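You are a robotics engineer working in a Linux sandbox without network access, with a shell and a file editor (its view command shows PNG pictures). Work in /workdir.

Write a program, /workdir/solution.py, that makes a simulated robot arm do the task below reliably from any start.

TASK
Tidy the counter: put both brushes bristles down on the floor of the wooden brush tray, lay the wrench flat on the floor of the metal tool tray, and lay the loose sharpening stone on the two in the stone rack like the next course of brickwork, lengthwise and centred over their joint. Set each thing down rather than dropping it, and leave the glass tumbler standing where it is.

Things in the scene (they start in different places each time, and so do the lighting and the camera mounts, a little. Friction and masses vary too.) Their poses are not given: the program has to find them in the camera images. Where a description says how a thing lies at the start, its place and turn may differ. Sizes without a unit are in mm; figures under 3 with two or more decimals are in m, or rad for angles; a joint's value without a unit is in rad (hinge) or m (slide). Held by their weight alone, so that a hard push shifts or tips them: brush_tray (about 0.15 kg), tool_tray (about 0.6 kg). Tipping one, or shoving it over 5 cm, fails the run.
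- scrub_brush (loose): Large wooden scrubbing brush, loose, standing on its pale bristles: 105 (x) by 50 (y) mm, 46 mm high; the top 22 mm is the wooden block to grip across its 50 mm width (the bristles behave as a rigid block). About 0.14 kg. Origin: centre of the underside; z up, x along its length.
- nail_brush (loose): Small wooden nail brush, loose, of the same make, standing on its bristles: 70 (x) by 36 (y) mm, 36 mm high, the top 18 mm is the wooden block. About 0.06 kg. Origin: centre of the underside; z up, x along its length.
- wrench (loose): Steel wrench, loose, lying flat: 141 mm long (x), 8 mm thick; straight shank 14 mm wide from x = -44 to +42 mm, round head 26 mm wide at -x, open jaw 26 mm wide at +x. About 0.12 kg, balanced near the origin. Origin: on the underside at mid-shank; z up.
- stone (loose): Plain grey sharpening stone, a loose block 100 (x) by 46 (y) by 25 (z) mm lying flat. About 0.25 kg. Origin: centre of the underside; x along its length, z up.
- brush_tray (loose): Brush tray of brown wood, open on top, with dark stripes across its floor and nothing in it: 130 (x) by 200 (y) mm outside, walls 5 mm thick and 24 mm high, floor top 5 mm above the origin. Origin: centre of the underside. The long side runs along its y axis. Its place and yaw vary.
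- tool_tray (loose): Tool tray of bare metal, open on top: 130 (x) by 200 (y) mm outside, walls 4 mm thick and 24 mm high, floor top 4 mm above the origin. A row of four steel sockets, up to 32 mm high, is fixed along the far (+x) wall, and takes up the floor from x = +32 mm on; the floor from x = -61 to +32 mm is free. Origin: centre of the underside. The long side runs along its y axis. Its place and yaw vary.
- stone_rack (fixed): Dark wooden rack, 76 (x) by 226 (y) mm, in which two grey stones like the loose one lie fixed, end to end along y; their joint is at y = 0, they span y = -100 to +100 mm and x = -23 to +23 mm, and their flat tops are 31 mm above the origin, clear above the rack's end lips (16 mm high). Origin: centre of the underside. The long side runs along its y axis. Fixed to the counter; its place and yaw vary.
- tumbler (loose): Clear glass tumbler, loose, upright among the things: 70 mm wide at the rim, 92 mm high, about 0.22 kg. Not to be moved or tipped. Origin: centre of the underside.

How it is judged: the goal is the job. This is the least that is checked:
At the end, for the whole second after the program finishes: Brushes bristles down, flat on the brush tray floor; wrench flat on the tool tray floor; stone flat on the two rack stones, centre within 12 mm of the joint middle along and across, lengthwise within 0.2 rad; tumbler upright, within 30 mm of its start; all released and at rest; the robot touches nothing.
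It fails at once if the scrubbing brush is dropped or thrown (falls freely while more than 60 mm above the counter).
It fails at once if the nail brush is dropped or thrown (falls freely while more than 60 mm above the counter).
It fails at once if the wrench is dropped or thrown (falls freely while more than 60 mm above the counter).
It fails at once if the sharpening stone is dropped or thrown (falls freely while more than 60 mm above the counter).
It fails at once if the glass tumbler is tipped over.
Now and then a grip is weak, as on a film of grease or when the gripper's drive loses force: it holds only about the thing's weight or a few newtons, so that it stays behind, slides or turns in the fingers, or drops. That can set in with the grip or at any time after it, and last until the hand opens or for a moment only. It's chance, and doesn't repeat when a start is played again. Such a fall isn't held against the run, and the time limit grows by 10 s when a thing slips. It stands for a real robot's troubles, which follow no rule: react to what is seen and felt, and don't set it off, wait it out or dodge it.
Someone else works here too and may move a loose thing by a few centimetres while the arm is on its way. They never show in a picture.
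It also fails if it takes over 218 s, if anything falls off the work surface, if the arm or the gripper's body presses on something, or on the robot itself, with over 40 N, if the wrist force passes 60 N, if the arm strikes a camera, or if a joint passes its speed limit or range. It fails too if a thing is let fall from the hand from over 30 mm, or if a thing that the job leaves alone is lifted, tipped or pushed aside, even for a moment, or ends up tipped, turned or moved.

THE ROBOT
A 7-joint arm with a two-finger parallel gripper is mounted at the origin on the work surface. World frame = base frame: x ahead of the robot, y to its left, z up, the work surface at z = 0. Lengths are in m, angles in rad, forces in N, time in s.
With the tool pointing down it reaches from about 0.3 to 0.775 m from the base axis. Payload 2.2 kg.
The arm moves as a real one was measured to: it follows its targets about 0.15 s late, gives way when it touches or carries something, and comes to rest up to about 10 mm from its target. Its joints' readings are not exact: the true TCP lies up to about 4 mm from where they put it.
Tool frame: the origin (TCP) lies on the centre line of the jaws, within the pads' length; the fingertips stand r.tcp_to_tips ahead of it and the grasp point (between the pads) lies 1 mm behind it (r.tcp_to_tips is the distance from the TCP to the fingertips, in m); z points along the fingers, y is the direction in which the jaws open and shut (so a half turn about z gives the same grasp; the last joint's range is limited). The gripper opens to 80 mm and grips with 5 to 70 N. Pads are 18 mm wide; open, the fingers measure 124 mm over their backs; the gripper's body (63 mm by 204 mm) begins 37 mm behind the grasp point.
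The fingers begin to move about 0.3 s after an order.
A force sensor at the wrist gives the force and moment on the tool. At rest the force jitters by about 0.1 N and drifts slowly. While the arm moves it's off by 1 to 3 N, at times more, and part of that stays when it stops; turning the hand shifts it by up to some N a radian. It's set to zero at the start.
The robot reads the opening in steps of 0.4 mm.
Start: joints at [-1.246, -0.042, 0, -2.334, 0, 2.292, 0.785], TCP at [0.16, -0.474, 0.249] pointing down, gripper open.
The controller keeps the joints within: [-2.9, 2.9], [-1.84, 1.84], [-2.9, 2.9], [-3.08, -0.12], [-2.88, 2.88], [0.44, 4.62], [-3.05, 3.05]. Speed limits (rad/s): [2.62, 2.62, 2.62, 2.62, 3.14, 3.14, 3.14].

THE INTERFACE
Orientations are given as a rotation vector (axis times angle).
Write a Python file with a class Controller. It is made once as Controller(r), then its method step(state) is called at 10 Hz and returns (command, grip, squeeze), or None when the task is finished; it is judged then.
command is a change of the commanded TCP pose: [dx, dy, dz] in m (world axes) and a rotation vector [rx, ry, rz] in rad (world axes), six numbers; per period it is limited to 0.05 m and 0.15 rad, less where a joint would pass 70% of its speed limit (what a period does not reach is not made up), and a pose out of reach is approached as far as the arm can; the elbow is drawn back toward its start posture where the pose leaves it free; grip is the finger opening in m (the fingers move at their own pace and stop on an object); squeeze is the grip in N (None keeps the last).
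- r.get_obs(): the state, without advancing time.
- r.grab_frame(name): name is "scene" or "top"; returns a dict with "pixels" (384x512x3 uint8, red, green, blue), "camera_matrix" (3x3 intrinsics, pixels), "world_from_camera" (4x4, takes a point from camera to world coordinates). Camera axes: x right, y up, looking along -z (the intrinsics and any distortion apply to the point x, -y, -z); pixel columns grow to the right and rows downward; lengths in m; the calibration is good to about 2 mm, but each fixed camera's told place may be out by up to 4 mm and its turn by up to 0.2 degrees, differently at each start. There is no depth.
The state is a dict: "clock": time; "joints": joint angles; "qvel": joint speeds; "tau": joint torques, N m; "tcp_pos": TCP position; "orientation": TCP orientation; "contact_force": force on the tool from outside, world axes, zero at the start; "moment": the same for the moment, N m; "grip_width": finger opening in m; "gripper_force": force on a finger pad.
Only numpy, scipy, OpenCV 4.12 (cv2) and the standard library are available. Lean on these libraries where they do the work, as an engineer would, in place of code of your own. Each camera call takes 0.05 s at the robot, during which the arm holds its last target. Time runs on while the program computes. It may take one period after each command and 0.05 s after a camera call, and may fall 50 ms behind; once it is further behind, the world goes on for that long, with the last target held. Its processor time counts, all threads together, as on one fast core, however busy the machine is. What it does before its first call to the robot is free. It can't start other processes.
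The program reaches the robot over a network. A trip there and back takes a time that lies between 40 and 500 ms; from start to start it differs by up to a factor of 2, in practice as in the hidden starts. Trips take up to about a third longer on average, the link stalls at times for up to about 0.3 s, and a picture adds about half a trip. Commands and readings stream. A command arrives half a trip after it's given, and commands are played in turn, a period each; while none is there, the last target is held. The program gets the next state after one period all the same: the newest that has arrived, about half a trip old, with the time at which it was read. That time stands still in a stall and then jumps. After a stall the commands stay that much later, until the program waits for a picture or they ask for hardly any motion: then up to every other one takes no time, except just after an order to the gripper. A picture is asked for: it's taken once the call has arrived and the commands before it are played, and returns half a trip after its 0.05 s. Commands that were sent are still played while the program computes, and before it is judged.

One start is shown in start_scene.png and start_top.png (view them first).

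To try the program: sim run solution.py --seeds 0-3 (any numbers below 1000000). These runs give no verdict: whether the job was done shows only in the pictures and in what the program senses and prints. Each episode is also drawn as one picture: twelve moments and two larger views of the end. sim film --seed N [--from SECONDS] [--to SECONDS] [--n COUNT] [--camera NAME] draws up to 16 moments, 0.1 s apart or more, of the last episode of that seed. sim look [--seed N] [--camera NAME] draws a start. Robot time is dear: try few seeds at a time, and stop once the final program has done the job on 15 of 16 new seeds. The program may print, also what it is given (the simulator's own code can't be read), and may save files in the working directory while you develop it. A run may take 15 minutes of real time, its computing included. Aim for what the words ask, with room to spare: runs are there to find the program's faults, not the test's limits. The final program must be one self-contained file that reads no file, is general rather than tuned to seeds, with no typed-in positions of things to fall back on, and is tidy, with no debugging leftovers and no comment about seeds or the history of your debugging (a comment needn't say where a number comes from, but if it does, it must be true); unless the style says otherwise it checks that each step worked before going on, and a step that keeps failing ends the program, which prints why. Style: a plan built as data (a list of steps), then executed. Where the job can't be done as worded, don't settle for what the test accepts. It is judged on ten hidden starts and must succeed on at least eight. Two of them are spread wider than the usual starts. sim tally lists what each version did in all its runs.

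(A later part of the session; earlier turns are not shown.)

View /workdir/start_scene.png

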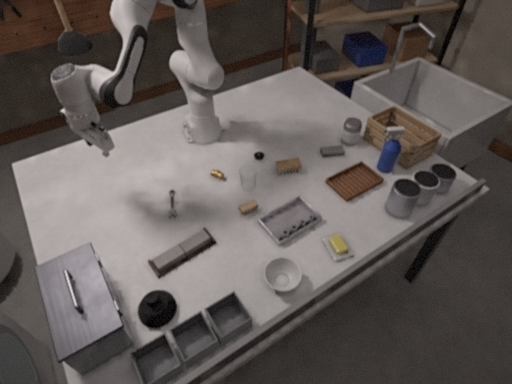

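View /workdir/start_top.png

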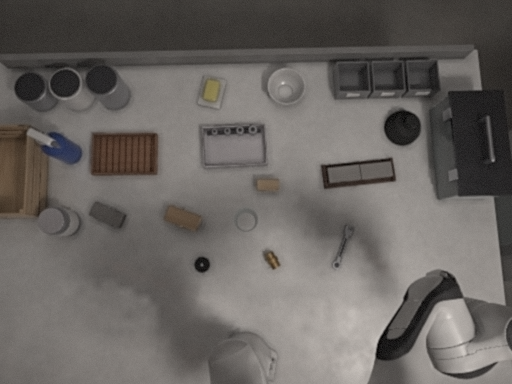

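```bash
cd /workdir; python3 - <<'E'
s=open('dev/p1.py').read()
s=s.replace('''        edges += [line([-0.044, k * 0.006, 0.006], [0.042, k * 0.006, 0.006], 0.6),
''','''        edges += [line([-0.044, k * 0.008, 0.004], [0.042, k * 0.008, 0.004], 0.4),
                  line([-0.028, k * 0.0035, 0.008], [0.028, k * 0.0035, 0.008], 0.6),
''')
s=s.replace('0.15)), 0.55, period=2','0.15)), 0.48, period=2').replace('0.2)), 0.75, tint=0.7)','0.2)), 0.7, tint=3.0)').replace('0.5),), 0.8, tint=0.7)','0.5),), 0.65, tint=0.7)').replace('0.3),), 0.58, contrast','0.3),), 0.54, contrast').replace('0.5),), 0.6, tint=0.7)','0.5),), 0.5, tint=0.7)')
s=s.replace('''        own_light = cv2.extractChannel(picture, 0)
''','''        self.light = light
        own_light = cv2.extractChannel(picture, 0)
''')
s=s[:s.index('class Scene:')]
s+='''def gap_between(a, b):
    return np.linalg.norm((a.pos - b.pos)[:2])


class Scene:
    """What is known of the things on the counter."""

    def __init__(self):
        self.things = {}
        self.eye_shifts = np.zeros((2, 3))
        self.first_light = None

    def __getitem__(self, name):
        return self.things[name]

    def others(self, *names):
        return [thing for name, thing in self.things.items() if name not in names]

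    def discover(self, views):
        """Finds everything from scratch, bringing the cameras into agreement on the way."""
        self.things = {}
        self.first_light = views[0].light
        for name, kind in KINDS.items():
            places = self.free_places(name, self.others())
            yaws = yaw_grid(kind, 0, np.pi if name in SEAT_HEIGHT else kind.period)
            fits = search(views, name, places, yaws, views[:1], tries=5 if kind.period else 10)
            if name in JOBS:
                fits = [fit for fit in fits if overlap(fit, [t for t in self.others() if t.name in ESSENTIAL]) < 0.008]
            if fits and fits[0].score > kind.least:
                self.things[name] = fits[0]
            if name == "plug":
                self.align(views)

    @staticmethod
    def free_places(name, avoid):
        places = lattice(np.arange(0.12, 0.88, 0.007), np.arange(-0.6, 0.6, 0.007), [0])
        radius = np.linalg.norm(places, axis=1)
        places = places[(radius > 0.22) & (radius < (0.8 if name in ESSENTIAL else 1.0))]
        for other in avoid:
            places = places[other.plan_distance(places) > 0.4 * min(KINDS[name].size[:2])]
        return places

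    def align(self, views):
        """Shifts the cameras so that they agree on the sharpest things found so far."""
        marks = [self[name] for name in ("stone_rack", "brush_tray", "plug") if name in self.things]
        if not marks:
            return
        gap = np.mean([refine(views[1:], mark).pos - refine(views[:1], mark).pos for mark in marks], axis=0)
        shifts = np.outer([0.4, -0.6], gap)  # the top camera is trusted a little more
        self.eye_shifts += shifts
        for view, shift in zip(views, shifts):
            view.eye += shift
        self.things = {name: refine(views, thing) for name, thing in self.things.items()}

    def follow(self, views, name):
        """Updates a thing near its last known place. Returns "seen", "moved", "hidden" or "lost"."""
        old = self[name]
        share = visible_share(views, old)
        if share < LEAST_VISIBLE:
            return "hidden"
        new = refine(views, old, 0.004)
        if new.score < old.score - 0.05 or gap_between(new, old) > 0.005:
            fits = search(views, name, square(old.pos, 0.07, 21), yaw_grid(old.kind, old.yaw, 1.6), views, tries=3)
            allowed = overlap(old, self.others(name)) + 0.01
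            better = [fit for fit in fits if fit.score > max(new.score + 0.06, old.kind.least)
                      and overlap(fit, self.others(name)) < allowed]
            new = better[0] if better else new
        if new.score < 0.8 * old.kind.least:
            return "lost"
        moved = gap_between(new, old) > 0.011 or abs(new.yaw - old.yaw) > 0.2
        if moved or share > 1.7:
            self.things[name] = new
        return "moved" if moved else "seen"

    def recover(self, views, name):
        """Looks for a fallen thing wherever the counter has changed since the start."""
        top, kind = views[0], KINDS[name]
        changed = cv2.dilate(np.uint8(np.abs(top.light - self.first_light) > 0.1), np.ones((5, 5), np.uint8))
        places = self.free_places(name, self.others(name, *SEAT_HEIGHT))
        for seat, height in SEAT_HEIGHT.items():
            places[self[seat].plan_distance(places) < 0, 2] = height
        u, v = top.pixel_maps(places, up(kind.size[2])[None])
        places = places[cv2.remap(changed, u / 2, v / 2, cv2.INTER_NEAREST)[:, 0] > 0]
        if not len(places):
            return False
        fits = []
        for fit in search(views, name, places, yaw_grid(kind, 0, kind.period), views[:1], tries=5):
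            ray = (top.eye - fit.pos) / (top.eye - fit.pos)[2]
            fits.append(fit)
            if overlap(fit, self.others(name)) > 0:  # it may be propped on something
                for rise in (0.01, 0.02, 0.03):
                    propped = refine(views, replace(fit, pos=fit.pos + rise * ray), 0.004)
                    fits.append(replace(propped, score=propped.score - 0.04))
        best = max(fits, key=lambda fit: fit.score)
        if best.score < 0.8 * kind.least:
            return False
        self.things[name] = best
        return True

    def in_place(self, name):
        thing, seat = self[name], self[JOBS[name]]
        if abs(thing.pos[2] - SEAT_HEIGHT[seat.name]) > 0.002:
            return False
        if name == "stone":
            return (np.abs(seat.to_local(thing.pos)[:2]).max() < STONE_TOLERANCE
                    and abs(wrap_half(thing.yaw - seat.yaw - np.pi / 2)) < 0.1)
        return seat.plan_distance(thing.pos) < 0 and seat.distance(thing.hull()).min() > -0.0015


STONE_TOLERANCE = 0.007


# ---------------------------------------------------------------- the arm
# A hand pose is (x, y, z, yaw, tilt): the tool points down, turned by yaw and leaning by tilt about the jaw axis.

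JOINT_LIMITS = np.array([[-2.9, 2.9], [-1.84, 1.84], [-2.9, 2.9], [-3.08, -0.12],
                         [-2.88, 2.88], [0.44, 4.62], [-3.05, 3.05]])
START_JOINTS = np.array([-1.246, -0.042, 0, -2.334, 0, 2.292, 0.785])
# Modified Denavit-Hartenberg parameters (a, d, alpha in quarter turns) of the seven joints and the tool.
LINKS = [(0, 0.333, 0), (0, 0, -1), (0, 0.316, 1), (0.0825, 0, 1), (-0.0825, 0.384, -1), (0, 0, 1),
         (0.088, 0, 1), (0, 0.2104, 0)]
TIP = 0.008  # from the TCP to the fingertips
MAX_OPENING = 0.08


def link_frames(joints):
    frames, frame = [], np.eye(4)
    for (a, d, quarter_turns), angle in zip(LINKS, [*joints, -np.pi / 4]):
        c, s = np.cos(angle), np.sin(angle)
        ca, sa = np.cos(quarter_turns * np.pi / 2), np.sin(quarter_turns * np.pi / 2)
        frame = frame @ [[c, -s, 0, a], [s * ca, c * ca, -sa, -d * sa], [s * sa, c * sa, ca, d * ca], [0, 0, 0, 1]]
        frames.append(frame)
    return np.array(frames)


def link_capsules(joints):
    """(end, end, radius) of rods that enclose the arm from its base to the flange."""
    frames = link_frames(joints)
    at, axis = frames[:, :3, 3], frames[:, :3, 2]
    return [(np.zeros(3), at[1], 0.11), (at[1], at[2], 0.085), (at[3] - 0.05 * axis[3], at[3] + 0.05 * axis[3], 0.08),
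            (at[3], at[4], 0.075), (at[5] - 0.03 * axis[5], at[5] + 0.08 * axis[5], 0.058), (at[5], at[6], 0.058),
            (at[6] - 0.04 * axis[6], at[6] + 0.08 * axis[6], 0.052)]


def hand_rotation(pose):
    c, s = np.cos(pose[4]), np.sin(pose[4])
    return rot_z(pose[3]) @ np.array([[c, 0, -s], [0, -1, 0], [-s, 0, -c]])


def rotation_between(a, b):
    return Rotation.from_matrix(b @ a.T).as_rotvec()


def roll_joint(pose):
    """Roughly the last joint's angle at the pose."""
    return np.arctan2(pose[1], pose[0]) - pose[3] + np.pi / 4


def solve_joints(pose):
    """Joint angles for the pose with the elbow near its start posture, or None if out of comfortable reach."""
    joints = np.r_[np.arctan2(pose[1], pose[0]), 0.3, 0, -2.2, 0, 2.5, roll_joint(pose)]
    for k in range(30):
        frames = link_frames(joints)
        tool, axes = frames[-1], frames[:7, :3, 2]
        error = np.r_[pose[:3] - tool[:3, 3], rotation_between(tool[:3, :3], hand_rotation(pose))]
        jacobian = np.vstack([np.cross(axes, tool[:3, 3] - frames[:7, :3, 3]).T, axes.T])
        pull = (START_JOINTS - joints) * (0.1 if k < 24 else 0)
        joints = joints + np.clip(pull + np.linalg.pinv(jacobian, 1e-3) @ (error - jacobian @ pull), -0.3, 0.3)
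    margin = np.minimum(joints - JOINT_LIMITS[:, 0], JOINT_LIMITS[:, 1] - joints).min()
    return joints if np.abs(error).max() < 1e-3 and margin > 0.1 else None


def hand_shells(opening):
    """Points on the two fingers, the gripper's body and the wrist, in the tool frame."""
    fingers = [np.array([[x, k * (opening / 2 + y), TIP - rise]
                         for rise, thickness in ((0, 0.010), (0.015, 0.016), (0.03, 0.022), (0.045, 0.022))
                         for x in (-0.009, 0.009) for y in (0, thickness)]) for k in (-1, 1)]
    body = lattice(np.linspace(-0.0315, 0.0315, 3), np.linspace(-0.102, 0.102, 11), [-0.038, -0.06, -0.082, -0.105])
    wrist = np.vstack([ring(0.048, z)[::4, :3] for z in (-0.11, -0.14, -0.17)])
    return [*fingers, body, wrist]


def hand_points(pose, opening):
    return pose[:3] + np.vstack(hand_shells(opening)) @ hand_rotation(pose).T


def hide_robot(view, state):
    for a, b, radius in link_capsules(state["joints"]):
        width = 2 * radius * view.focal / min(((np.array([a, b]) - view.eye) @ view.matrix[2]))
        cv2.line(view.visible, *np.int32(view.project(np.array([a, b]))).tolist(), 0, int(width))
    turn = Rotation.from_rotvec(state["orientation"]).as_matrix()
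    padding = square(np.zeros(3), 0.005, 2)
    for shell in hand_shells(state["grip_width"]):
        view.hide(((state["tcp_pos"] + shell @ turn.T)[:, None] + padding).reshape(-1, 3))


# ---------------------------------------------------------------- planning

Step = namedtuple("Step", "action args", defaults=[()])

# For each thing: the TCP's height over its underside, and the (offset along it, width there) of each grip.
GRIPS = {
    "scrub_brush": (0.036, [(s, 0.050) for s in (0, 0.012, 0.024, 0.033, 0.040)]),
    "nail_brush": (0.030, [(s, 0.036) for s in (0, 0.009, 0.017, 0.023)]),
    "stone": (0.016, [(s, 0.046) for s in (0, 0.012, 0.024, 0.032, 0.038)]),
    "wrench": (TIP, [(0, 0.014), (0.015, 0.014), (0.030, 0.014), (0.057, 0.026)]),
}
TILTS = (0, 0.2, -0.2, 0.4, -0.4, 0.6, -0.6, 0.8, -0.8, 0.95, -0.95)
GOOD_CLEARANCE = 0.020
LEAST_CLEARANCE = 0.003
HOVER_HEIGHT = 0.14


@dataclass(frozen=True)
class Grasp:
    offset: float   # along the thing's x axis
    height: float
    tilt: float     # towards the thing's +x
    width: float
    opening: float
    half_turns: int = 0

    def hand(self, thing):
        """The hand pose that holds the thing."""
        pos = thing.to_world(np.array([self.offset, 0, self.height]))
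        return np.r_[pos, thing.yaw + self.half_turns * np.pi, -self.tilt if self.half_turns % 2 else self.tilt]

    def held(self, name, hand):
        """Where the thing is with the hand at the given pose."""
        yaw = hand[3] - self.half_turns * np.pi
        return Thing(name, hand[:3] - rot_z(yaw) @ [self.offset, 0, self.height], yaw)


def clearance(points, obstacles):
    """Least distance of the points from the obstacles; those that may be touched count as a little further."""
    middle = points.mean(axis=0)
    spread = np.linalg.norm((points - middle)[:, :2], axis=1).max()
    near = [thing for thing in obstacles if thing.plan_distance(middle) < spread + 0.05]
    return min([0.05] + [thing.distance(points).min() + (0.007 if thing.name in ESSENTIAL - {"tumbler"} else 0)
                         for thing in near])


def tightness(gap):
    return np.inf if gap < LEAST_CLEARANCE else (max(0, GOOD_CLEARANCE - gap) / 0.008) ** 2


def hand_cost(grasp, thing, obstacles):
    points = hand_points(grasp.hand(thing), grasp.opening)
    return tightness(clearance(points, obstacles))


def reachable(pose, obstacles):
    wrist = pose[:3] - 0.21 * hand_rotation(pose)[:, 2]
    if pose[4] and (abs(wrist[1]) > 0.5 or not 0.3 < np.hypot(*wrist[:2]) < 0.72):
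        return False
    joints = solve_joints(pose)
    return joints is not None and all(thing.distance(np.linspace(a, b, 6)).min() > radius
                                      for a, b, radius in link_capsules(joints)[3:6] for thing in obstacles)


def grasp_options(thing, obstacles):
    """(cost, grasp) for every grasp that clears the obstacles, cheapest first."""
    height, grips = GRIPS[thing.name]
    options = []
    for (offset, width), side, tilt, play in product(grips, (1, -1), TILTS, (0.030, 0.020)):
        if side < 0 and not offset:
            continue
        pad_depth = TIP * np.cos(tilt) + 0.009 * abs(np.sin(tilt))
        rise = (pad_depth - TIP) * (1 if thing.name == "wrench" else 0.5)
        grasp = Grasp(side * offset, height + rise, tilt, width, min(width + play, MAX_OPENING))
        cost = (offset / 0.04) ** 2 + (tilt / 0.6) ** 2 + (0.030 - play) / 0.015
        if all(cost < best + 2 for best, _ in options):
            options.append((cost + hand_cost(grasp, thing, obstacles), grasp))
    return sorted((option for option in options if option[0] < np.inf), key=lambda option: option[0])


def seat_options(scene, name):
    """(cost, the thing as it would lie there) for the free spots where it belongs, cheapest first."""
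    seat, across = scene[JOBS[name]], np.pi / 2
    if name == "stone":
        spots = [(0, 0, across)]
    elif name == "wrench":
        spots = product((-0.022, -0.014, -0.006), (-0.012, 0, 0.012), (across, across - 0.25, across + 0.25))
    elif any(scene.in_place(other) for other in JOBS if other != name and JOBS[other] == seat.name):
        spots = product(np.linspace(-0.03, 0.03, 7), np.linspace(-0.063, 0.063, 15), (0, across))
    elif name == "nail_brush":  # the first brush keeps to one end, to leave room for the second
        spots = product((-0.01, 0, 0.01), (-0.06, 0.06), (0,))
    else:
        spots = product((-0.022, 0.022), (-0.03, 0.03), (across,))
    options = []
    for x, y, yaw in spots:
        goal = Thing(name, seat.to_world(np.array([x, y, SEAT_HEIGHT[seat.name]])), seat.yaw + yaw)
        gap = 1 if name == "stone" else min(other.distance(goal.hull()).min() for other in scene.others(name))
        options.append((tightness(gap) + 5 * abs(x) + 0.2 * abs(np.sin(2 * yaw)), goal))
    return sorted((option for option in options if option[0] < np.inf), key=lambda option: option[0])[:12]


def spare_options(scene, name):
    """(cost, the thing as it would lie there) for open spots on the counter where it can be gripped anew."""
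    thing, options = scene[name], []
    for radius, bearing in product(np.arange(0.34, 0.6, 0.04), np.arange(-0.95, 0.96, 0.1)):
        pos = radius * np.array([np.cos(bearing), np.sin(bearing), 0])
        room = min(other.plan_distance(pos) - (0.04 if other.kind.size[2] > 0.06 else 0) for other in scene.others(name))
        if room > 0.085:
            options += [(4 * np.linalg.norm(pos - thing.pos), Thing(name, pos, thing.yaw + turn))
                        for turn in (0, np.pi / 2)]
    return sorted(options, key=lambda option: option[0])[:12]


def best_setting(grasp, start, seats, obstacles):
    """The cheapest (cost, goal) at which a hand that is at `start` with this grasp can set the thing down."""
    options = []
    for cost, seat in seats:
        for half_turns in range(-4, 5):
            goal = replace(seat, yaw=seat.yaw + half_turns * np.pi)
            hand = grasp.hand(goal)
            turn = abs(hand[3] - start[3])
            if abs(roll_joint(hand)) < 2.6 and turn < 1.2 * np.pi:
                options.append((cost + 0.15 * turn + hand_cost(grasp, goal, obstacles), goal))
    for cost, goal in sorted(options, key=lambda option: option[0])[:4]:
        if cost < np.inf and reachable(grasp.hand(goal), obstacles):
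            return cost, goal
    return np.inf, None


Transfer = namedtuple("Transfer", "cost grasp goal final")


def plan_transfer(scene, name, hand):
    """The cheapest way to take the thing to where it belongs or, failing that, to an open spot."""
    thing, obstacles = scene[name], scene.others(name)
    grasps = grasp_options(thing, obstacles)[:12]
    best = Transfer(np.inf, None, None, False)
    for final, options, surcharge in ((True, seat_options, 0), (False, spare_options, 5)):
        if not grasps or grasps[0][0] + surcharge > best.cost:
            break
        seats = options(scene, name)
        for grasp_cost, grasp in grasps:
            if not seats or grasp_cost + surcharge + seats[0][0] > best.cost - 0.3:
                break
            for half_turns in range(-4, 5):
                turned = replace(grasp, half_turns=half_turns)
                start = turned.hand(thing)
                if abs(roll_joint(start)) < 2.6 and reachable(start, obstacles):
                    setting_cost, goal = best_setting(turned, start, seats, obstacles)
                    cost = grasp_cost + setting_cost + surcharge + 0.1 * abs(start[3] - hand[3])
                    if cost < best.cost:
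                        best = Transfer(cost, turned, goal, final)
    return best


def at_height(pose, z):
    return np.r_[pose[:2], z, pose[3:]]


def arc(start, end, bulge, count=25):
    """Hand poses from start to end, swinging round the base and bowed outwards by the bulge."""
    share = np.linspace(0, 1, count)
    path = np.linspace(start, end, count)
    radius = np.linspace(np.hypot(*start[:2]), np.hypot(*end[:2]), count) + bulge * np.sin(np.pi * share)
    bearing = np.linspace(np.arctan2(start[1], start[0]), np.arctan2(end[1], end[0]), count)
    path[:, 0], path[:, 1] = radius * np.cos(bearing), radius * np.sin(bearing)
    return path


def plan_route(start, end, heights, obstacles, body):
    """The lowest, shortest level route that clears the obstacles; body(pose) gives the points that must clear."""
    fragile = [thing for thing in obstacles if thing.name not in ESSENTIAL - {"tumbler"}]
    best_cost, best = np.inf, None
    for height, bulge in product(heights, (0, -0.05, 0.05, -0.1, 0.1, -0.16, 0.16)):
        cost = 25 * (height - heights[0]) + 4 * abs(bulge)
        path = arc(at_height(start, height), at_height(end, height), bulge)
        radius = np.hypot(path[:, 0], path[:, 1])
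        if cost > best_cost or (bulge and not (radius[1:-1].min() > 0.3 and radius.max() < 0.74)):
            continue
        gaps = np.array([clearance(body(pose), obstacles) for pose in path])
        wanted = np.r_[0.01, 0.02, np.full(len(path) - 4, 0.03), 0.02, 0.01]  # tracking is worst at speed
        cost += (max(0, (wanted - gaps).max()) / 0.008) ** 2
        cost += sum(max(0, 0.07 - thing.plan_distance(path[3:-3, :3]).min()) for thing in fragile) / 0.03
        if cost < best_cost:
            best_cost, best = cost, path
    return best


def transfer_steps(name, thing, transfer):
    """The steps that take one thing from where it lies to its goal."""
    grasp = transfer.grasp
    pick = grasp.hand(thing)
    return [
        Step("set_opening", (grasp.opening,)),
        Step("travel", (at_height(pick, HOVER_HEIGHT),)),
        Step("confirm_scene", (name,)),
        Step("lower", (at_height(pick, thing.pos[2] + thing.kind.size[2] + 0.03),)),
        Step("confirm_scene", (name,)),
        Step("reach_table" if name == "wrench" else "reach", (pick,)),
        Step("grip", (name, transfer)),
        Step("carry"),
        Step("confirm_goal"),
        Step("set_down"),
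        Step("release"),
        Step("rise"),
        Step("confirm_placed", (name, transfer.final)),
    ]


# ---------------------------------------------------------------- execution

PERIOD = 0.1
FEEDBACK_DELAY = 10    # periods from a command to the reading that shows its result
STIFFNESS = 1000       # N/m, of the arm pressing down
SQUEEZE = 50
TRAVEL_SPEED, CARRY_SPEED, LIFT_SPEED, REACH_SPEED, CREEP_SPEED, TURN_SPEED = 0.33, 0.2, 0.12, 0.04, 0.011, 0.85
MAX_FAILURES = 4
TIME_LIMIT = 218


class StepFailed(Exception):
    """A check failed; the job goes on after a fresh look."""


class PlanOutdated(Exception):
    """Something was moved; the job goes on with a fresh plan."""


class GiveUp(Exception):
    """The job cannot be finished."""


class Arm:
    """Motion primitives: generators that yield one command each period."""

    def __init__(self, state):
        self.state = state
        x_axis = Rotation.from_rotvec(state["orientation"]).as_matrix()[:, 0]
        self.aim = np.r_[state["tcp_pos"], np.arctan2(x_axis[1], x_axis[0]), 0]
        self.opening, self.squeeze = MAX_OPENING, SQUEEZE
        self.recent_aims = deque([self.aim], FEEDBACK_DELAY)
        self.recent_trims = deque([np.zeros(6)], FEEDBACK_DELAY)

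    @property
    def pose(self):
        """The measured hand pose, taking the tilt as commanded."""
        return np.r_[self.state["tcp_pos"], self.aim[3] - self.error()[5], self.aim[4]]

    @property
    def lift_force(self):
        return self.state["contact_force"][2]

    def error(self):
        measured = Rotation.from_rotvec(self.state["orientation"]).as_matrix()
        return np.r_[self.aim[:3] - self.state["tcp_pos"], rotation_between(measured, hand_rotation(self.aim))]

    def steady(self):
        """For each of the six axes, whether its aim has stood long enough for the readings to have caught up."""
        still = np.ptp(self.recent_aims, axis=0) < 1e-6
        level = still[[0, 1, 3, 4]].all()
        return np.array([level, level, level and still[2], level, level, level])

    def command(self, aim, trim=True):
        """Moves the aim and works off the arm's standing error, allowing for trims still on their way."""
        change = np.r_[aim[:3] - self.aim[:3], rotation_between(hand_rotation(self.aim), hand_rotation(aim))]
        self.aim = np.array(aim)
        self.recent_aims.append(self.aim)
        correction = np.zeros(6)
        if trim:
            left = self.error() - np.sum(self.recent_trims, axis=0)
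            limit = np.repeat([0.003, 0.01], 3)
            correction = np.clip(np.repeat([0.35, 0.12], 3) * left, -limit, limit) * self.steady()
        self.recent_trims.append(correction)
        return change + correction, self.opening, self.squeeze

    def caught_up(self, state):
        """Takes note that all commands have been played, as after a picture."""
        self.state = state
        self.recent_aims = deque([self.aim], FEEDBACK_DELAY)
        self.recent_trims = deque([np.zeros(6)], FEEDBACK_DELAY)

    def wait(self, periods, trim=False):
        for _ in range(periods):
            yield self.command(self.aim, trim)

    def follow(self, path, speed, check=None, trim=True):
        """Runs along the path with a smooth start and stop, calling check() every period."""
        path = np.vstack([self.aim, path])
        moves = np.diff(path, axis=0)
        seconds = np.maximum(np.linalg.norm(moves[:, :3], axis=1) / speed,
                             np.linalg.norm(moves[:, 3:], axis=1) / TURN_SPEED)
        marks = np.r_[0, np.cumsum(seconds)]
        if marks[-1] < 1e-4:
            return
        share = np.linspace(0, 1, int(marks[-1] / PERIOD) + 4)[1:]
        for mark in marks[-1] * share ** 2 * (3 - 2 * share):
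            yield self.command(np.array([np.interp(mark, marks, column) for column in path.T]), trim)
            if check:
                check()

    def settle(self, tolerance, check=None):
        """Waits until the TCP is within the tolerance of its aim, or has stopped getting there."""
        for _ in range(3 * FEEDBACK_DELAY):
            if self.steady()[0] and (np.abs(self.error()[:3]) < tolerance).all():
                return
            yield self.command(self.aim)
            if check:
                check()
        if np.abs(self.error()[:3]).max() > 0.008:
            raise StepFailed("the arm does not reach its target")

    def touch_down(self, lowest):
        """Creeps down until something pushes back, then eases off. Returns whether it touched."""
        forces = deque([self.lift_force] * 12, 12)
        while self.aim[2] > lowest:
            yield self.command(self.aim - np.r_[up(CREEP_SPEED * PERIOD), 0, 0])
            forces.append(self.lift_force)
            free = np.median(list(forces)[:6])
            if min(forces[-1], forces[-2]) - free > 4:
                height = self.state["tcp_pos"][2]
                yield self.command(at_height(self.aim, height - 3 / STIFFNESS), trim=False)
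                return True
        return False


class Controller:
    def __init__(self, robot):
        self.robot = robot
        self.scene = Scene()
        self.arm = None
        self.lookout = None
        self.held = None       # (name, transfer) while something is in the hand
        self.strayed = set()   # things whose place is unknown since a failed step
        self.program = self.run()

    def step(self, state):
        if self.arm is None:
            self.arm = Arm(state)
            self.lookout = self.arm.aim.copy()
        self.arm.state = state
        return next(self.program, None)

    def report(self, message):
        print(f"[{self.arm.state['clock']:5.1f} s] {message}")

    # ---- the plan

    def run(self):
        failures = Counter()
        plan, subject = [Step("discover")], "first look"
        try:
            while plan:
                try:
                    for step in plan:
                        yield from getattr(self, step.action)(*step.args)
                    subject, plan = self.next_plan(plan[-1].action in ("survey", "discover"))
                except (PlanOutdated, StepFailed) as problem:
                    self.report(f"{subject}: {problem}")
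                    failures[subject] += 1
                    if failures[subject] >= MAX_FAILURES:
                        raise GiveUp(f"{subject} failed {MAX_FAILURES} times, last because {problem}")
                    if isinstance(problem, PlanOutdated):
                        subject, plan = self.next_plan(surveyed=True)
                    else:
                        plan = [Step("let_go"), Step("survey")] if self.scene.things else [Step("discover")]
            self.report("done: everything is in its place")
        except GiveUp as reason:
            self.report(f"giving up: {reason}")
            yield from self.rise()

    def next_plan(self, surveyed):
        """The subject and the steps of what is to be done next; no steps when all is done."""
        pending = [name for name in JOBS if not self.scene.in_place(name)]
        for name, other in (("nail_brush", "scrub_brush"), ("scrub_brush", "nail_brush")):
            if name in pending and other not in pending and not seat_options(self.scene, name):
                pending.insert(0, other)  # it lies in the way
        if pending in ([], ["stone"]) and not surveyed:
            return "survey", [Step("survey")]
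        if not pending:
            return None, []
        transfers = {}
        for name in pending:
            transfers[name] = plan_transfer(self.scene, name, self.arm.aim)
            if transfers[name].cost < 4:
                break
        name = min(transfers, key=lambda key: transfers[key].cost)
        if transfers[name].cost == np.inf:
            raise GiveUp(f"there is no room to grip or set down: {', '.join(pending)}")
        return name, transfer_steps(name, self.scene[name], transfers[name])

    # ---- looking

    def look(self, top=1, scene=1):
        """Views from the two cameras, averaged over the given numbers of pictures, with the robot masked out."""
        yield from self.arm.wait(2, trim=True)
        views = []
        for camera, count, shift in zip(("top", "scene"), (top, scene), self.scene.eye_shifts):
            if count:
                views.append(View([self.robot.grab_frame(camera) for _ in range(count)]))
                views[-1].eye += shift
        self.arm.caught_up(self.robot.get_obs())
        for view in views:
            hide_robot(view, self.arm.state)
        return views

    def discover(self):
        self.scene.discover((yield from self.look(top=2)))
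        missing = ESSENTIAL - set(self.scene.things)
        if missing:
            self.scene.things = {}
            raise StepFailed(f"cannot find {', '.join(sorted(missing))}")

    def survey(self):
        """Looks at every loose thing from where the arm hides nothing."""
        yield from self.travel(self.lookout)
        views = yield from self.look(top=2)
        for name in ("brush_tray", "tool_tray", "tumbler"):
            self.scene.follow(views, name)
        for name in JOBS:
            if name in self.strayed or self.scene.follow(views, name) == "lost":
                if not self.scene.recover(views, name):
                    raise StepFailed(f"cannot find the {name}")
                self.strayed.discard(name)

    def confirm_scene(self, name):
        """Checks that the thing and its neighbours are still where the plan has them."""
        views = yield from self.look(top=0)
        near = [other for other in (*JOBS, "tumbler") if gap_between(self.scene[other], self.scene[name]) < 0.22]
        results = {other: self.scene.follow(views, other) for other in near}
        if results[name] == "lost":
            raise StepFailed("it is no longer where it was")
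        moved = [other for other, result in results.items() if result == "moved"]
        if moved:
            raise PlanOutdated(f"moved meanwhile: {', '.join(moved)}")

    def confirm_goal(self):
        """Checks how the thing sits in the hand and that its seat has not moved, and follows either if need be."""
        name, transfer = self.held
        views = yield from self.look(top=0)
        self.check_hold()
        grasp = transfer.grasp
        expected = grasp.held(name, self.arm.pose)
        slides = np.linspace(-0.04, 0.04, 41)
        scores = score(views, expected.kind, expected.to_world(lattice(slides, [0], [0])), expected.yaw)
        slid = scores.max() > max(scores[np.abs(slides) < 0.009].max() + 0.1, expected.kind.least)
        if slid:
            grasp = replace(grasp, offset=grasp.offset - slides[scores.argmax()])
        for view in views:
            view.hide(grasp.held(name, self.arm.pose).hull())
        loose = [other for other in ("brush_tray", "tool_tray", *JOBS, "tumbler")
                 if other != name and gap_between(self.scene[other], transfer.goal) < 0.2]
        moved = [other for other in loose if self.scene.follow(views, other) == "moved"]
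        if slid or moved:
            self.report(f"{name}: aiming anew; " + ("it sits askew in the hand" if slid else f"{moved[0]} was moved"))
            seats = (seat_options if transfer.final else spare_options)(self.scene, name)
            _, goal = best_setting(grasp, self.arm.aim, seats, self.scene.others(name))
            if goal is None:
                raise StepFailed("there is no room to set it down")
            self.held = name, transfer._replace(grasp=grasp, goal=goal)
            yield from self.carry()

    def confirm_placed(self, name, final):
        views = yield from self.look(top=0)
        result = self.scene.follow(views, name)
        if result == "lost" or (final and not self.scene.in_place(name)):
            raise StepFailed("it does not lie as it should")
        self.report(f"{name} set down" + ("" if final else " on an open spot"))

    # ---- moving

    def set_opening(self, opening):
        self.arm.opening = opening
        yield from self.arm.wait(1)

    def rise(self):
        yield from self.arm.follow(at_height(self.arm.aim, max(self.arm.aim[2], HOVER_HEIGHT)), LIFT_SPEED)

    def travel(self, end):
        """Takes the empty hand to the pose, over the top of everything."""
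        yield from self.rise()
        path = plan_route(self.arm.aim, end, (HOVER_HEIGHT, 0.19, 0.27), self.scene.others(),
                          lambda pose: hand_points(pose, MAX_OPENING))
        share = np.linspace(0, 1, len(path))
        path[:, 2] = np.maximum(path[:, 2], self.arm.aim[2] + (end[2] - self.arm.aim[2]) * share)
        yield from self.arm.follow(np.vstack([path, end]), TRAVEL_SPEED)

    def force_guard(self):
        """A check that stops a descent when the hand runs into something."""
        free = self.arm.lift_force

        def check():
            if self.arm.lift_force - free > 7:
                raise StepFailed("the hand ran into something")
        return check

    def lower(self, pose):
        yield from self.arm.follow(pose, LIFT_SPEED * 0.7, self.force_guard())

    def reach(self, pose):
        """Brings the open fingers down on either side of the thing."""
        guard = self.force_guard()
        yield from self.arm.settle(0.003, guard)
        yield from self.arm.follow(pose, REACH_SPEED, guard)
        yield from self.arm.settle(0.0017, guard)

    def reach_table(self, pose):
        """Like reach, for a thin thing: the fingertips feel for the surface it lies on."""
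        yield from self.reach(at_height(pose, pose[2] + 0.010))
        if not (yield from self.arm.touch_down(pose[2] - 0.04)):
            raise StepFailed("the fingertips found no surface")
        yield from self.arm.follow(at_height(self.arm.aim, self.arm.aim[2] + 0.002), LIFT_SPEED, trim=False)

    def grip(self, name, transfer):
        arm = self.arm
        arm.opening, arm.squeeze = 0, SQUEEZE
        widths = deque(maxlen=3)
        for count in range(3 * FEEDBACK_DELAY):
            yield from arm.wait(1)
            widths.append(arm.state["grip_width"])
            if count > 5 and np.ptp(widths) < 0.0005 and arm.state["gripper_force"] > 0.6 * SQUEEZE:
                break
        else:
            raise StepFailed("the grip is weak or empty")
        thinnest = min(width for _, width in GRIPS[name][1])
        if not thinnest - 0.005 < widths[-1] < KINDS[name].size[1] + 0.005:
            raise StepFailed(f"the fingers closed to {1000 * widths[-1]:.0f} mm")
        self.held = name, transfer._replace(grasp=replace(transfer.grasp, width=widths[-1]))

    def check_hold(self):
        name, transfer = self.held
        if self.arm.state["grip_width"] < min(0.6 * transfer.grasp.width, GRIPS[name][1][0][1] - 0.005):
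            self.held = None
            self.strayed.add(name)
            raise StepFailed("it slipped out of the fingers")

    def carry(self):
        """Takes the held thing to above its goal, as low as the things on the way allow."""
        name, transfer = self.held
        grasp, end = transfer.grasp, transfer.grasp.hand(transfer.goal)
        lowest = max(0.05, transfer.goal.pos[2] + 0.03)
        path = plan_route(self.arm.aim, end, lowest + grasp.height + np.array([0, 0.015, 0.03, 0.05, 0.08]),
                          self.scene.others(name),
                          lambda pose: np.vstack([hand_points(pose, grasp.width), grasp.held(name, pose).hull()]))
        yield from self.arm.follow(path[0], LIFT_SPEED * 0.7, self.check_hold, trim=False)
        yield from self.arm.follow(path, CARRY_SPEED, self.check_hold)

    def set_down(self):
        """Lowers the held thing until its seat bears it."""
        name, transfer = self.held
        end = transfer.grasp.hand(transfer.goal)
        guard = self.force_guard()

        def check():
            self.check_hold()
            guard()
        yield from self.arm.follow(at_height(end, end[2] + 0.025), LIFT_SPEED * 0.5, check)
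        yield from self.arm.settle(0.004, check)
        yield from self.arm.follow(at_height(end, end[2] + 0.009), REACH_SPEED, check)
        yield from self.arm.settle(0.0017, check)
        touched = yield from self.arm.touch_down(end[2] - 0.03)
        self.check_hold()
        if not touched:
            raise StepFailed("nothing bears it where its seat should be")

    def release(self):
        name, transfer = self.held
        arm = self.arm
        lying = transfer.grasp.held(name, arm.pose)
        self.scene.things[name] = replace(lying, pos=np.r_[lying.pos[:2], transfer.goal.pos[2]], score=self.scene[name].score)
        self.held = None
        yield from self.open_fingers(transfer.grasp.opening)

    def open_fingers(self, opening):
        self.arm.opening = opening
        for _ in range(3 * FEEDBACK_DELAY):
            yield from self.arm.wait(1)
            if self.arm.state["grip_width"] > (opening + self.arm.state["grip_width"]) / 2 - 0.004:
                return
        raise StepFailed("the fingers do not open")

    def let_go(self):
        """After a failed step: puts down whatever is held, and frees the fingers."""
        arm = self.arm
        yield arm.command(at_height(arm.aim, max(arm.aim[2], arm.pose[2])), trim=False)
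        if self.held:
            name = self.held[0]
            yield from arm.follow(at_height(arm.aim, arm.aim[2] + 0.008), REACH_SPEED, trim=False)
            yield from arm.wait(FEEDBACK_DELAY)
            yield from arm.touch_down(-0.02)
            yield from self.release()
            self.strayed.add(name)
        elif arm.opening == 0:
            yield from self.open_fingers(min(arm.state["grip_width"] + 0.025, MAX_OPENING))
'''
open('solution.py','w').write(s)
E
cat > dev/t3.py <<'E'
import sys,pickle,time; sys.path.insert(0,'.')
from solution import *
from multiprocessing import Pool
D=pickle.load(open(sys.argv[1] if len(sys.argv)>1 else 'det.pkl','rb'))
def go(s):
    c=Controller(None); c.scene.things={n:Thing(n,*v) for n,v in D[s].items()}
    class A: aim=np.array([.16,-.474,.249,-1.246,0])
    c.arm=A; out=f'{s:2d}'
    for i in range(7):
        t=time.process_time()
        try: n,pl=c.next_plan(True)
        except GiveUp as e: out+=' GIVEUP '+str(e); break
        if not pl: break
        tr=[p for p in pl if p.action=='grip'][0].args[1]; g=tr.grasp; ob=c.scene.others(n)
        a,b=g.hand(c.scene[n]),g.hand(tr.goal); t1=time.process_time()
        lowest = max(0.05, tr.goal.pos[2] + 0.03)
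        body=lambda pose: np.vstack([hand_points(pose, g.width), g.held(n, pose).hull()])
        path=plan_route(a,b,lowest+g.height+np.array([0,.015,.03,.05,.08]),ob,body)
        out+=f" | {n[:5]}{'' if tr.final else '*'} c{tr.cost:.1f} s{g.offset*1e3:.0f} t{g.tilt:.1f} gap {1e3*clearance(hand_points(a,g.opening),ob):.0f},{1e3*clearance(hand_points(b,g.opening),ob):.0f} h{1e3*(path[0,2]-g.height):.0f} ({t1-t:.1f},{time.process_time()-t1:.1f}s)"
        c.scene.things[n]=tr.goal; A.aim=b
    return out
if __name__=='__main__':
    for r in Pool(4).map(go,range(len(D))): print(r)
    L=pickle.load(open('exp.pkl','rb'))
    for i in (0,68,130,160):
        st=L[i][1];x=Rotation.from_rotvec(st['orientation']).as_matrix()[:,0]
        print(np.round(link_frames(st['joints'])[-1][:3,3]-st['tcp_pos'],4),np.round(st['joints'],2),np.round(solve_joints(np.r_[st['tcp_pos'],np.arctan2(x[1],x[0]),0]),2))
E
export OMP_NUM_THREADS=1 OPENBLAS_NUM_THREADS=1; python3 dev/t1.py solution | cut -c1-30,85-112,135-200; python3 dev/t3.py
```

```text
   stone_rack brush_tray  tool  plug scrub_brus nail_brush        jar      stone     wrench    tumbler
 0  0.90/0.43  0.96/0.50  0.605/0.59  1.02/0.00  0.92/0.60  0.75/0.48  0.96/0.38  0.51/0.51  0.81/0.54 t=6.6
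 1  0.93/0.55  1.01/0.61  0.694/0.40  0.96/0.00  0.97/0.59  0.74/0.47  1.01/0.35  0.68/0.34  0.75/0.42 t=6.1
 2  0.92/0.00  0.99/0.53  0.635/0.57  1.04/0.57  0.98/0.73  0.71/0.42  1.00/0.74  0.92/0.56  0.94/0.47 t=6.4
 3  0.95/0.00  0.98/0.52  0.665/0.63  1.04/0.49  0.94/0.50  0.70/0.47  0.92/0.63  0.94/0.60  0.82/0.52 t=6.2
 4  0.89/0.54  0.93/0.55  0.593/0.33  1.03/0.49  0.95/0.71  0.61/0.47  0.98/0.29  0.83/0.32  0.68/0.45 t=6.4
 5  0.91/0.56  0.99/0.54  0.702/0.63  1.04/0.00  0.97/0.78  0.71/0.45  0.91/0.46  0.71/0.34  0.87/0.47 t=5.8
 6  0.87/0.52  0.96/0.52  0.661/0.44  0.98/0.00  0.91/0.73  0.62/0.48  0.97/0.30  0.58/0.31  0.77/0.46 t=6.0
 7  0.87/0.00  0.98/0.56  0.726/0.40  1.00/0.43  1.00/0.69  0.59/0.43  0.96/0.52  1.00/0.35  0.88/0.46 t=5.9
 8  0.95/0.50  0.96/0.53  0.584/0.47  0.96/0.00  0.86/0.53  0.61/0.47  1.04/0.42  0.83/0.36  0.74/0.49 t=5.9
 9  0.91/0.51  0.97/0.52  0.700/0.65  0.96/0.54  0.90/0.82  0.70/0.44  0.97/0.43  0.87/0.34  0.86/0.47 t=5.8
10  0.89/0.00  0.95/0.49  0.635/0.37  1.02/0.00  0.96/0.69  0.59/0.48  0.98/0.32  0.52/0.32  0.88/0.43 t=5.8
11  0.93/0.57  0.95/0.52  0.677/0.40  1.06/0.62  1.03/0.65  0.66/0.51  1.05/0.29  0.91/0.30  0.64/0.47 t=6.0
12  0.89/0.50  1.01/0.52  0.653/0.45  0.97/0.00  0.96/0.72  0.60/0.48  0.85/0.35  0.83/0.34  0.88/0.47 t=6.1
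13  0.82/0.54  0.97/0.59  0.732/0.37  1.04/0.00  0.97/0.75  0.70/0.42  1.03/0.46  0.90/0.32  0.93/0.57 t=5.8
14  0.92/0.54  0.93/0.56  0.755/0.54  0.99/0.44  0.96/0.53  0.61/0.49  1.00/0.23  0.90/0.61  0.86/0.47 t=6.5
15  0.95/0.57  0.97/0.55  0.774/0.44  1.03/0.00  0.98/0.56  0.58/0.47  1.03/0.35  0.85/0.35  0.83/0.56 t=6.2
16  0.92/0.00  0.98/0.50  0.757/0.41  1.01/0.59  0.98/0.74  0.61/0.50  0.83/0.35  0.90/0.34  0.72/0.51 t=5.6
17  0.90/0.48  0.94/0.50  0.771/0.40  1.00/0.00  0.92/0.75  0.76/0.44  1.00/0.46  1.03/0.32  0.93/0.45 t=5.7
18  0.90/0.50  0.93/0.47  0.627/0.35  0.98/0.00  0.90/0.67  0.65/0.50  0.91/0.30  0.95/0.33  0.70/0.52 t=5.6
19  0.91/0.00  0.95/0.56  0.674/0.38  1.03/0.00  0.95/0.74  0.55/0.48  0.98/0.36  0.94/0.44  0.77/0.49 t=6.0
20  0.97/0.57  0.93/0.00  0.698/0.43  0.98/0.00  0.93/0.72  0.65/0.50  0.93/0.39  0.87/0.34  0.79/0.47 t=5.6
21  0.92/0.57  0.94/0.52  0.704/0.34  1.00/0.45  0.96/0.52  0.63/0.46  1.00/0.27  0.97/0.30  0.92/0.44 t=6.0
22  0.94/0.56  0.96/0.59  0.674/0.39  0.99/0.00  0.90/0.53  0.56/0.45  0.96/0.39  0.90/0.61  0.80/0.48 t=5.7
23  0.89/0.56  0.92/0.49  0.694/0.52  1.01/0.00  0.94/0.46  0.65/0.47  0.96/0.27  0.67/0.57  0.81/0.47 t=5.9
 0 brush[ 3 -2]   nail_[ 4 -2] 10 -10] tumbl[2 2]     wren
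 1 brush[ 1 -1]   nail_[ 7 -5]1 0]     tumbl[ 3 -5]   wren
 2 brush[ 2 -1]   nail_[ 3 -2] 1 -9]   tumbl[1 1]     wren
 3 brush[ 0 -2]   nail_[ 2 -8] 0 -2]   tumbl[1 0]     wren
 4 brush[ 3 -2]   nail_[ 3 -5]-1  2]   tumbl[ 3 -2]   wren
 5 brush[ 3 -1]   nail_[ 4 -5] 2 -6]   tumbl[ 2 -5]   wren
 6 brush[ 1 -1]   nail_[ 4 -5]-2 -1]   tumbl[ 2 -1]   wren
 7 brush[ 1 -2]   nail_[ 4 -3]-3 -1]   tumbl[1 1]     wren
 8 brush[0 0]     nail_[ 9 -5]-5  4]   tumbl[0 3]     wren
 9 brush[3 0]     nail_[ 0 -4]-1 -2]   tumbl[4 0]     wren
10 brush[0 0]     nail_[ 3 -1] 0 -4]   tumbl[ 1 -2]   wren
11 brush[ 2 -2]   nail_[ 3 -2]-1 -4]   tumbl[ 4 -4]   wren
12 brush[ 1 -1]   nail_[4 0]  -5  1]   tumbl[ 4 -1]   wren
13 brush[ 0 -1]   nail_[ 1 -3]-2  0]   tumbl[1 0]     wren
14 brush[ 1 -1]   nail_[ 4 -3]-3 -2]   tumbl[0 0]     wren
15 brush[ 1 -1]   nail_[ 2 -1]0 2]     tumbl[2 3]     wren
16 brush[ 3 -2]   nail_[3 1]  2 1]     tumbl[5 0]     wren
17 brush[ 1 -3]   nail_[4 0]   1 -2]   tumbl[ 2 -1]   wren
18 brush[ 2 -1]   nail_[ 5 -3]-3 -2]   tumbl[-3 -1]   wren
19 brush[3 0]     nail_[5 0]  -1  2]   tumbl[ 3 -3]   wren
20 brush[ 2 -2]   nail_[1 1]  -3  2]   tumbl[3 3]     wren
21 brush[ 2 -1]   nail_[ 1 -3]-2  1]   tumbl[0 0]     wren
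22 brush[1 0]     nail_[3 0]  -1  0]   tumbl[-1  3]   wren
23 brush[ 1 -1]   nail_[ 3 -2]-1  2]   tumbl[ 2 -2]   wren
 0 | wrenc c1.8 s0 t0.2 gap 36,12 h50 (0.6,0.0s) | nail_ c1.8 s0 t0.0 gap 50,11 h50 (0.5,0.0s) | scrub c0.5 s0 t0.0 gap 50,20 h50 (0.7,0.0s) | stone c0.7 s0 t0.0 gap 39,15 h61 (0.3,0.0s)
 1 | wrenc c1.7 s0 t-0.2 gap 20,12 h50 (0.7,0.0s) | scrub c2.8 s-33 t-0.2 gap 16,15 h50 (0.6,0.0s) | stone c0.7 s0 t0.0 gap 50,15 h61 (1.3,0.0s) | nail_ c7.4 s23 t0.8 gap 15,4 h80 (1.2,0.3s)
 2 | wrenc c1.8 s0 t-0.2 gap 18,12 h65 (0.7,0.1s) | nail_ c1.8 s-9 t0.0 gap 19,11 h50 (0.4,0.0s) | scrub c0.9 s24 t0.0 gap 19,20 h65 (0.9,0.1s) | stone c0.4 s0 t0.0 gap 30,15 h61 (0.2,0.0s)
 3 | wrenc c2.3 s-30 t-0.2 gap 21,14 h65 (0.6,0.2s) | nail_ c1.7 s0 t0.0 gap 43,11 h50 (0.3,0.0s) | scrub c0.5 s0 t0.0 gap 50,20 h65 (0.7,0.1s) | stone c0.5 s0 t0.0 gap 30,15 h61 (0.2,0.0s)
 4 | wrenc c1.6 s0 t0.0 gap 20,14 h80 (0.3,0.4s) | nail_ c1.7 s0 t0.0 gap 50,11 h50 (0.5,0.0s) | scrub c3.3 s40 t0.8 gap 21,19 h130 (0.7,0.4s) | stone c0.7 s0 t0.0 gap 50,15 h61 (0.4,0.0s)
 5 | wrenc c1.7 s0 t-0.2 gap 20,12 h65 (0.6,0.1s) | nail_ c1.9 s0 t0.0 gap 35,11 h65 (0.5,0.1s) | scrub c0.5 s0 t0.0 gap 42,20 h65 (0.7,0.1s) | stone c0.8 s0 t0.0 gap 37,15 h76 (0.2,0.3s)
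 6 | wrenc c1.7 s0 t-0.2 gap 40,12 h50 (0.6,0.1s) | nail_ c1.7 s0 t0.0 gap 29,11 h65 (0.5,0.1s) | scrub c0.5 s0 t0.0 gap 48,20 h50 (0.7,0.0s) | stone c0.4 s0 t0.0 gap 22,15 h61 (0.2,0.0s)
 7 | wrenc c1.5 s0 t0.2 gap 24,12 h50 (0.7,0.0s) | nail_ c1.8 s0 t0.0 gap 50,11 h50 (0.5,0.0s) | scrub c0.6 s0 t0.0 gap 33,20 h65 (0.7,0.1s) | stone c0.7 s0 t0.0 gap 50,15 h61 (0.3,0.1s)
 8 | wrenc c1.7 s0 t0.2 gap 50,12 h65 (0.3,0.1s) | nail_ c1.9 s0 t0.0 gap 26,11 h65 (0.5,0.1s) | scrub c0.5 s0 t0.0 gap 46,20 h65 (0.7,0.1s) | stone c0.7 s0 t0.0 gap 42,15 h61 (0.2,0.0s)
 9 | wrenc c1.6 s0 t0.0 gap 28,14 h80 (0.4,0.2s) | nail_ c1.9 s0 t0.0 gap 37,11 h50 (0.5,0.0s) | scrub c0.5 s0 t0.0 gap 44,20 h65 (0.8,0.1s) | stone c0.8 s0 t0.0 gap 50,15 h61 (0.3,0.0s)
10 | nail_ c1.7 s0 t0.0 gap 50,11 h50 (1.1,0.1s) | scrub c0.5 s0 t0.0 gap 50,20 h65 (1.2,0.1s) | stone c2.3 s38 t0.4 gap 18,14 h61 (0.8,0.0s) | wrenc c4.4 s57 t0.2 gap 22,8 h80 (0.7,0.3s)
11 | wrenc c1.7 s0 t0.2 gap 42,12 h50 (0.5,0.0s) | nail_ c1.7 s0 t0.0 gap 50,11 h50 (0.6,0.0s) | scrub c0.6 s0 t0.0 gap 50,20 h65 (0.7,0.1s) | stone c0.8 s0 t0.0 gap 50,15 h61 (0.2,0.0s)
12 | wrenc c1.5 s0 t0.0 gap 23,14 h80 (0.6,0.2s) | nail_ c1.8 s0 t0.0 gap 50,11 h50 (0.3,0.0s) | stone c0.6 s0 t0.0 gap 42,15 h61 (1.1,0.0s) GIVEUP there is no room to grip or set down: scrub_brush
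13 | wrenc c1.6 s0 t0.2 gap 50,12 h50 (0.8,0.0s) | nail_ c1.7 s0 t0.0 gap 29,11 h50 (0.5,0.0s) | scrub c0.5 s0 t0.0 gap 50,20 h50 (0.7,0.0s) | stone c0.7 s0 t0.0 gap 29,15 h61 (0.4,0.0s)
14 | wrenc c1.6 s0 t0.0 gap 18,14 h130 (0.3,0.3s) | nail_ c1.8 s0 t0.0 gap 19,11 h50 (0.3,0.1s) | scrub c0.5 s0 t0.0 gap 48,20 h50 (0.7,0.1s) | stone c0.5 s0 t0.0 gap 50,15 h61 (0.2,0.0s)
15 | wrenc c1.8 s0 t-0.2 gap 24,14 h65 (0.6,0.1s) | nail_ c2.0 s-17 t0.0 gap 18,11 h50 (0.4,0.0s) | scrub c2.9 s-40 t-0.6 gap 16,19 h65 (0.8,0.1s) | stone c0.4 s0 t0.0 gap 48,15 h61 (0.2,0.0s)
16 | wrenc c2.0 s-30 t0.0 gap 21,14 h50 (0.9,0.1s) | nail_ c1.7 s0 t0.0 gap 50,11 h50 (0.7,0.0s) | scrub c0.5 s0 t0.0 gap 50,20 h50 (0.7,0.0s) | stone c0.6 s0 t0.0 gap 22,15 h61 (0.2,0.0s)
17 | nail_ c2.6 s-17 t0.0 gap 15,11 h50 (0.5,0.0s) | scrub c0.7 s0 t0.0 gap 50,20 h50 (0.9,0.1s) | stone c0.8 s0 t0.0 gap 43,15 h61 (0.6,0.0s) | wrenc c4.9 s-57 t0.0 gap 14,9 h65 (0.2,0.2s)
18 | wrenc c1.7 s0 t0.2 gap 23,12 h65 (0.4,0.1s) | nail_ c1.7 s0 t0.0 gap 36,11 h50 (0.6,0.0s) | scrub c3.2 s-40 t-0.6 gap 14,19 h65 (0.7,0.1s) | stone c0.4 s0 t0.0 gap 50,15 h76 (0.1,0.1s)
19 | wrenc c1.7 s0 t-0.2 gap 29,12 h130 (0.3,0.4s) | nail_ c1.7 s0 t0.0 gap 34,11 h65 (0.3,0.1s) | scrub c0.5 s0 t0.0 gap 49,20 h65 (0.8,0.1s) | stone c0.8 s0 t0.0 gap 30,15 h61 (0.3,0.0s)
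20 | wrenc c1.5 s0 t-0.2 gap 23,12 h50 (0.7,0.0s) | nail_ c4.0 s-17 t-0.6 gap 14,9 h50 (0.3,0.0s) | scrub c0.7 s-12 t0.0 gap 17,20 h50 (0.7,0.0s) | stone c0.5 s0 t0.0 gap 50,15 h76 (0.2,0.1s)
21 | nail_ c1.7 s0 t0.0 gap 50,11 h50 (0.9,0.0s) | scrub c0.5 s0 t0.0 gap 49,20 h65 (1.4,0.1s) | stone c2.0 s-12 t0.0 gap 14,15 h61 (0.8,0.0s) | wrenc c4.7 s57 t0.2 gap 17,8 h50 (0.6,0.1s)
22 | wrenc c1.6 s0 t0.2 gap 24,12 h50 (0.6,0.0s) | nail_ c1.9 s0 t0.0 gap 38,11 h50 (0.5,0.0s) | scrub c3.5 s-40 t-0.6 gap 12,19 h80 (0.7,0.2s) | stone c0.4 s0 t0.0 gap 33,15 h61 (0.2,0.0s)
23 | wrenc c1.7 s0 t0.2 gap 24,12 h50 (0.8,0.0s) | nail_ c1.7 s0 t0.0 gap 50,11 h50 (0.6,0.0s) | scrub c0.6 s12 t0.0 gap 50,18 h65 (0.8,0.1s) | stone c0.6 s0 t0.0 gap 50,15 h61 (0.4,0.0s)
[ 0.     -0.      0.0008] [-1.25 -0.04  0.   -2.34  0.    2.29  0.79] [-1.25 -0.04  0.   -2.34  0.    2.3   0.79]
[0.     0.     0.0008] [-0.03  0.38  0.12 -2.22 -0.08  2.57  0.94] [-0.34  0.41  0.41 -2.22 -0.3   2.58  1.09]
[-0.      0.      0.0008] [-0.51 -0.02 -0.27 -2.65 -0.    2.64  1.49] [-1.   -0.01  0.22 -2.64  0.01  2.63  1.49]
[ 0.     -0.      0.0008] [-0.7   0.31 -0.07 -2.62  0.06  2.91  1.47] [-0.75  0.31 -0.03 -2.63  0.05  2.94  1.47]
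```

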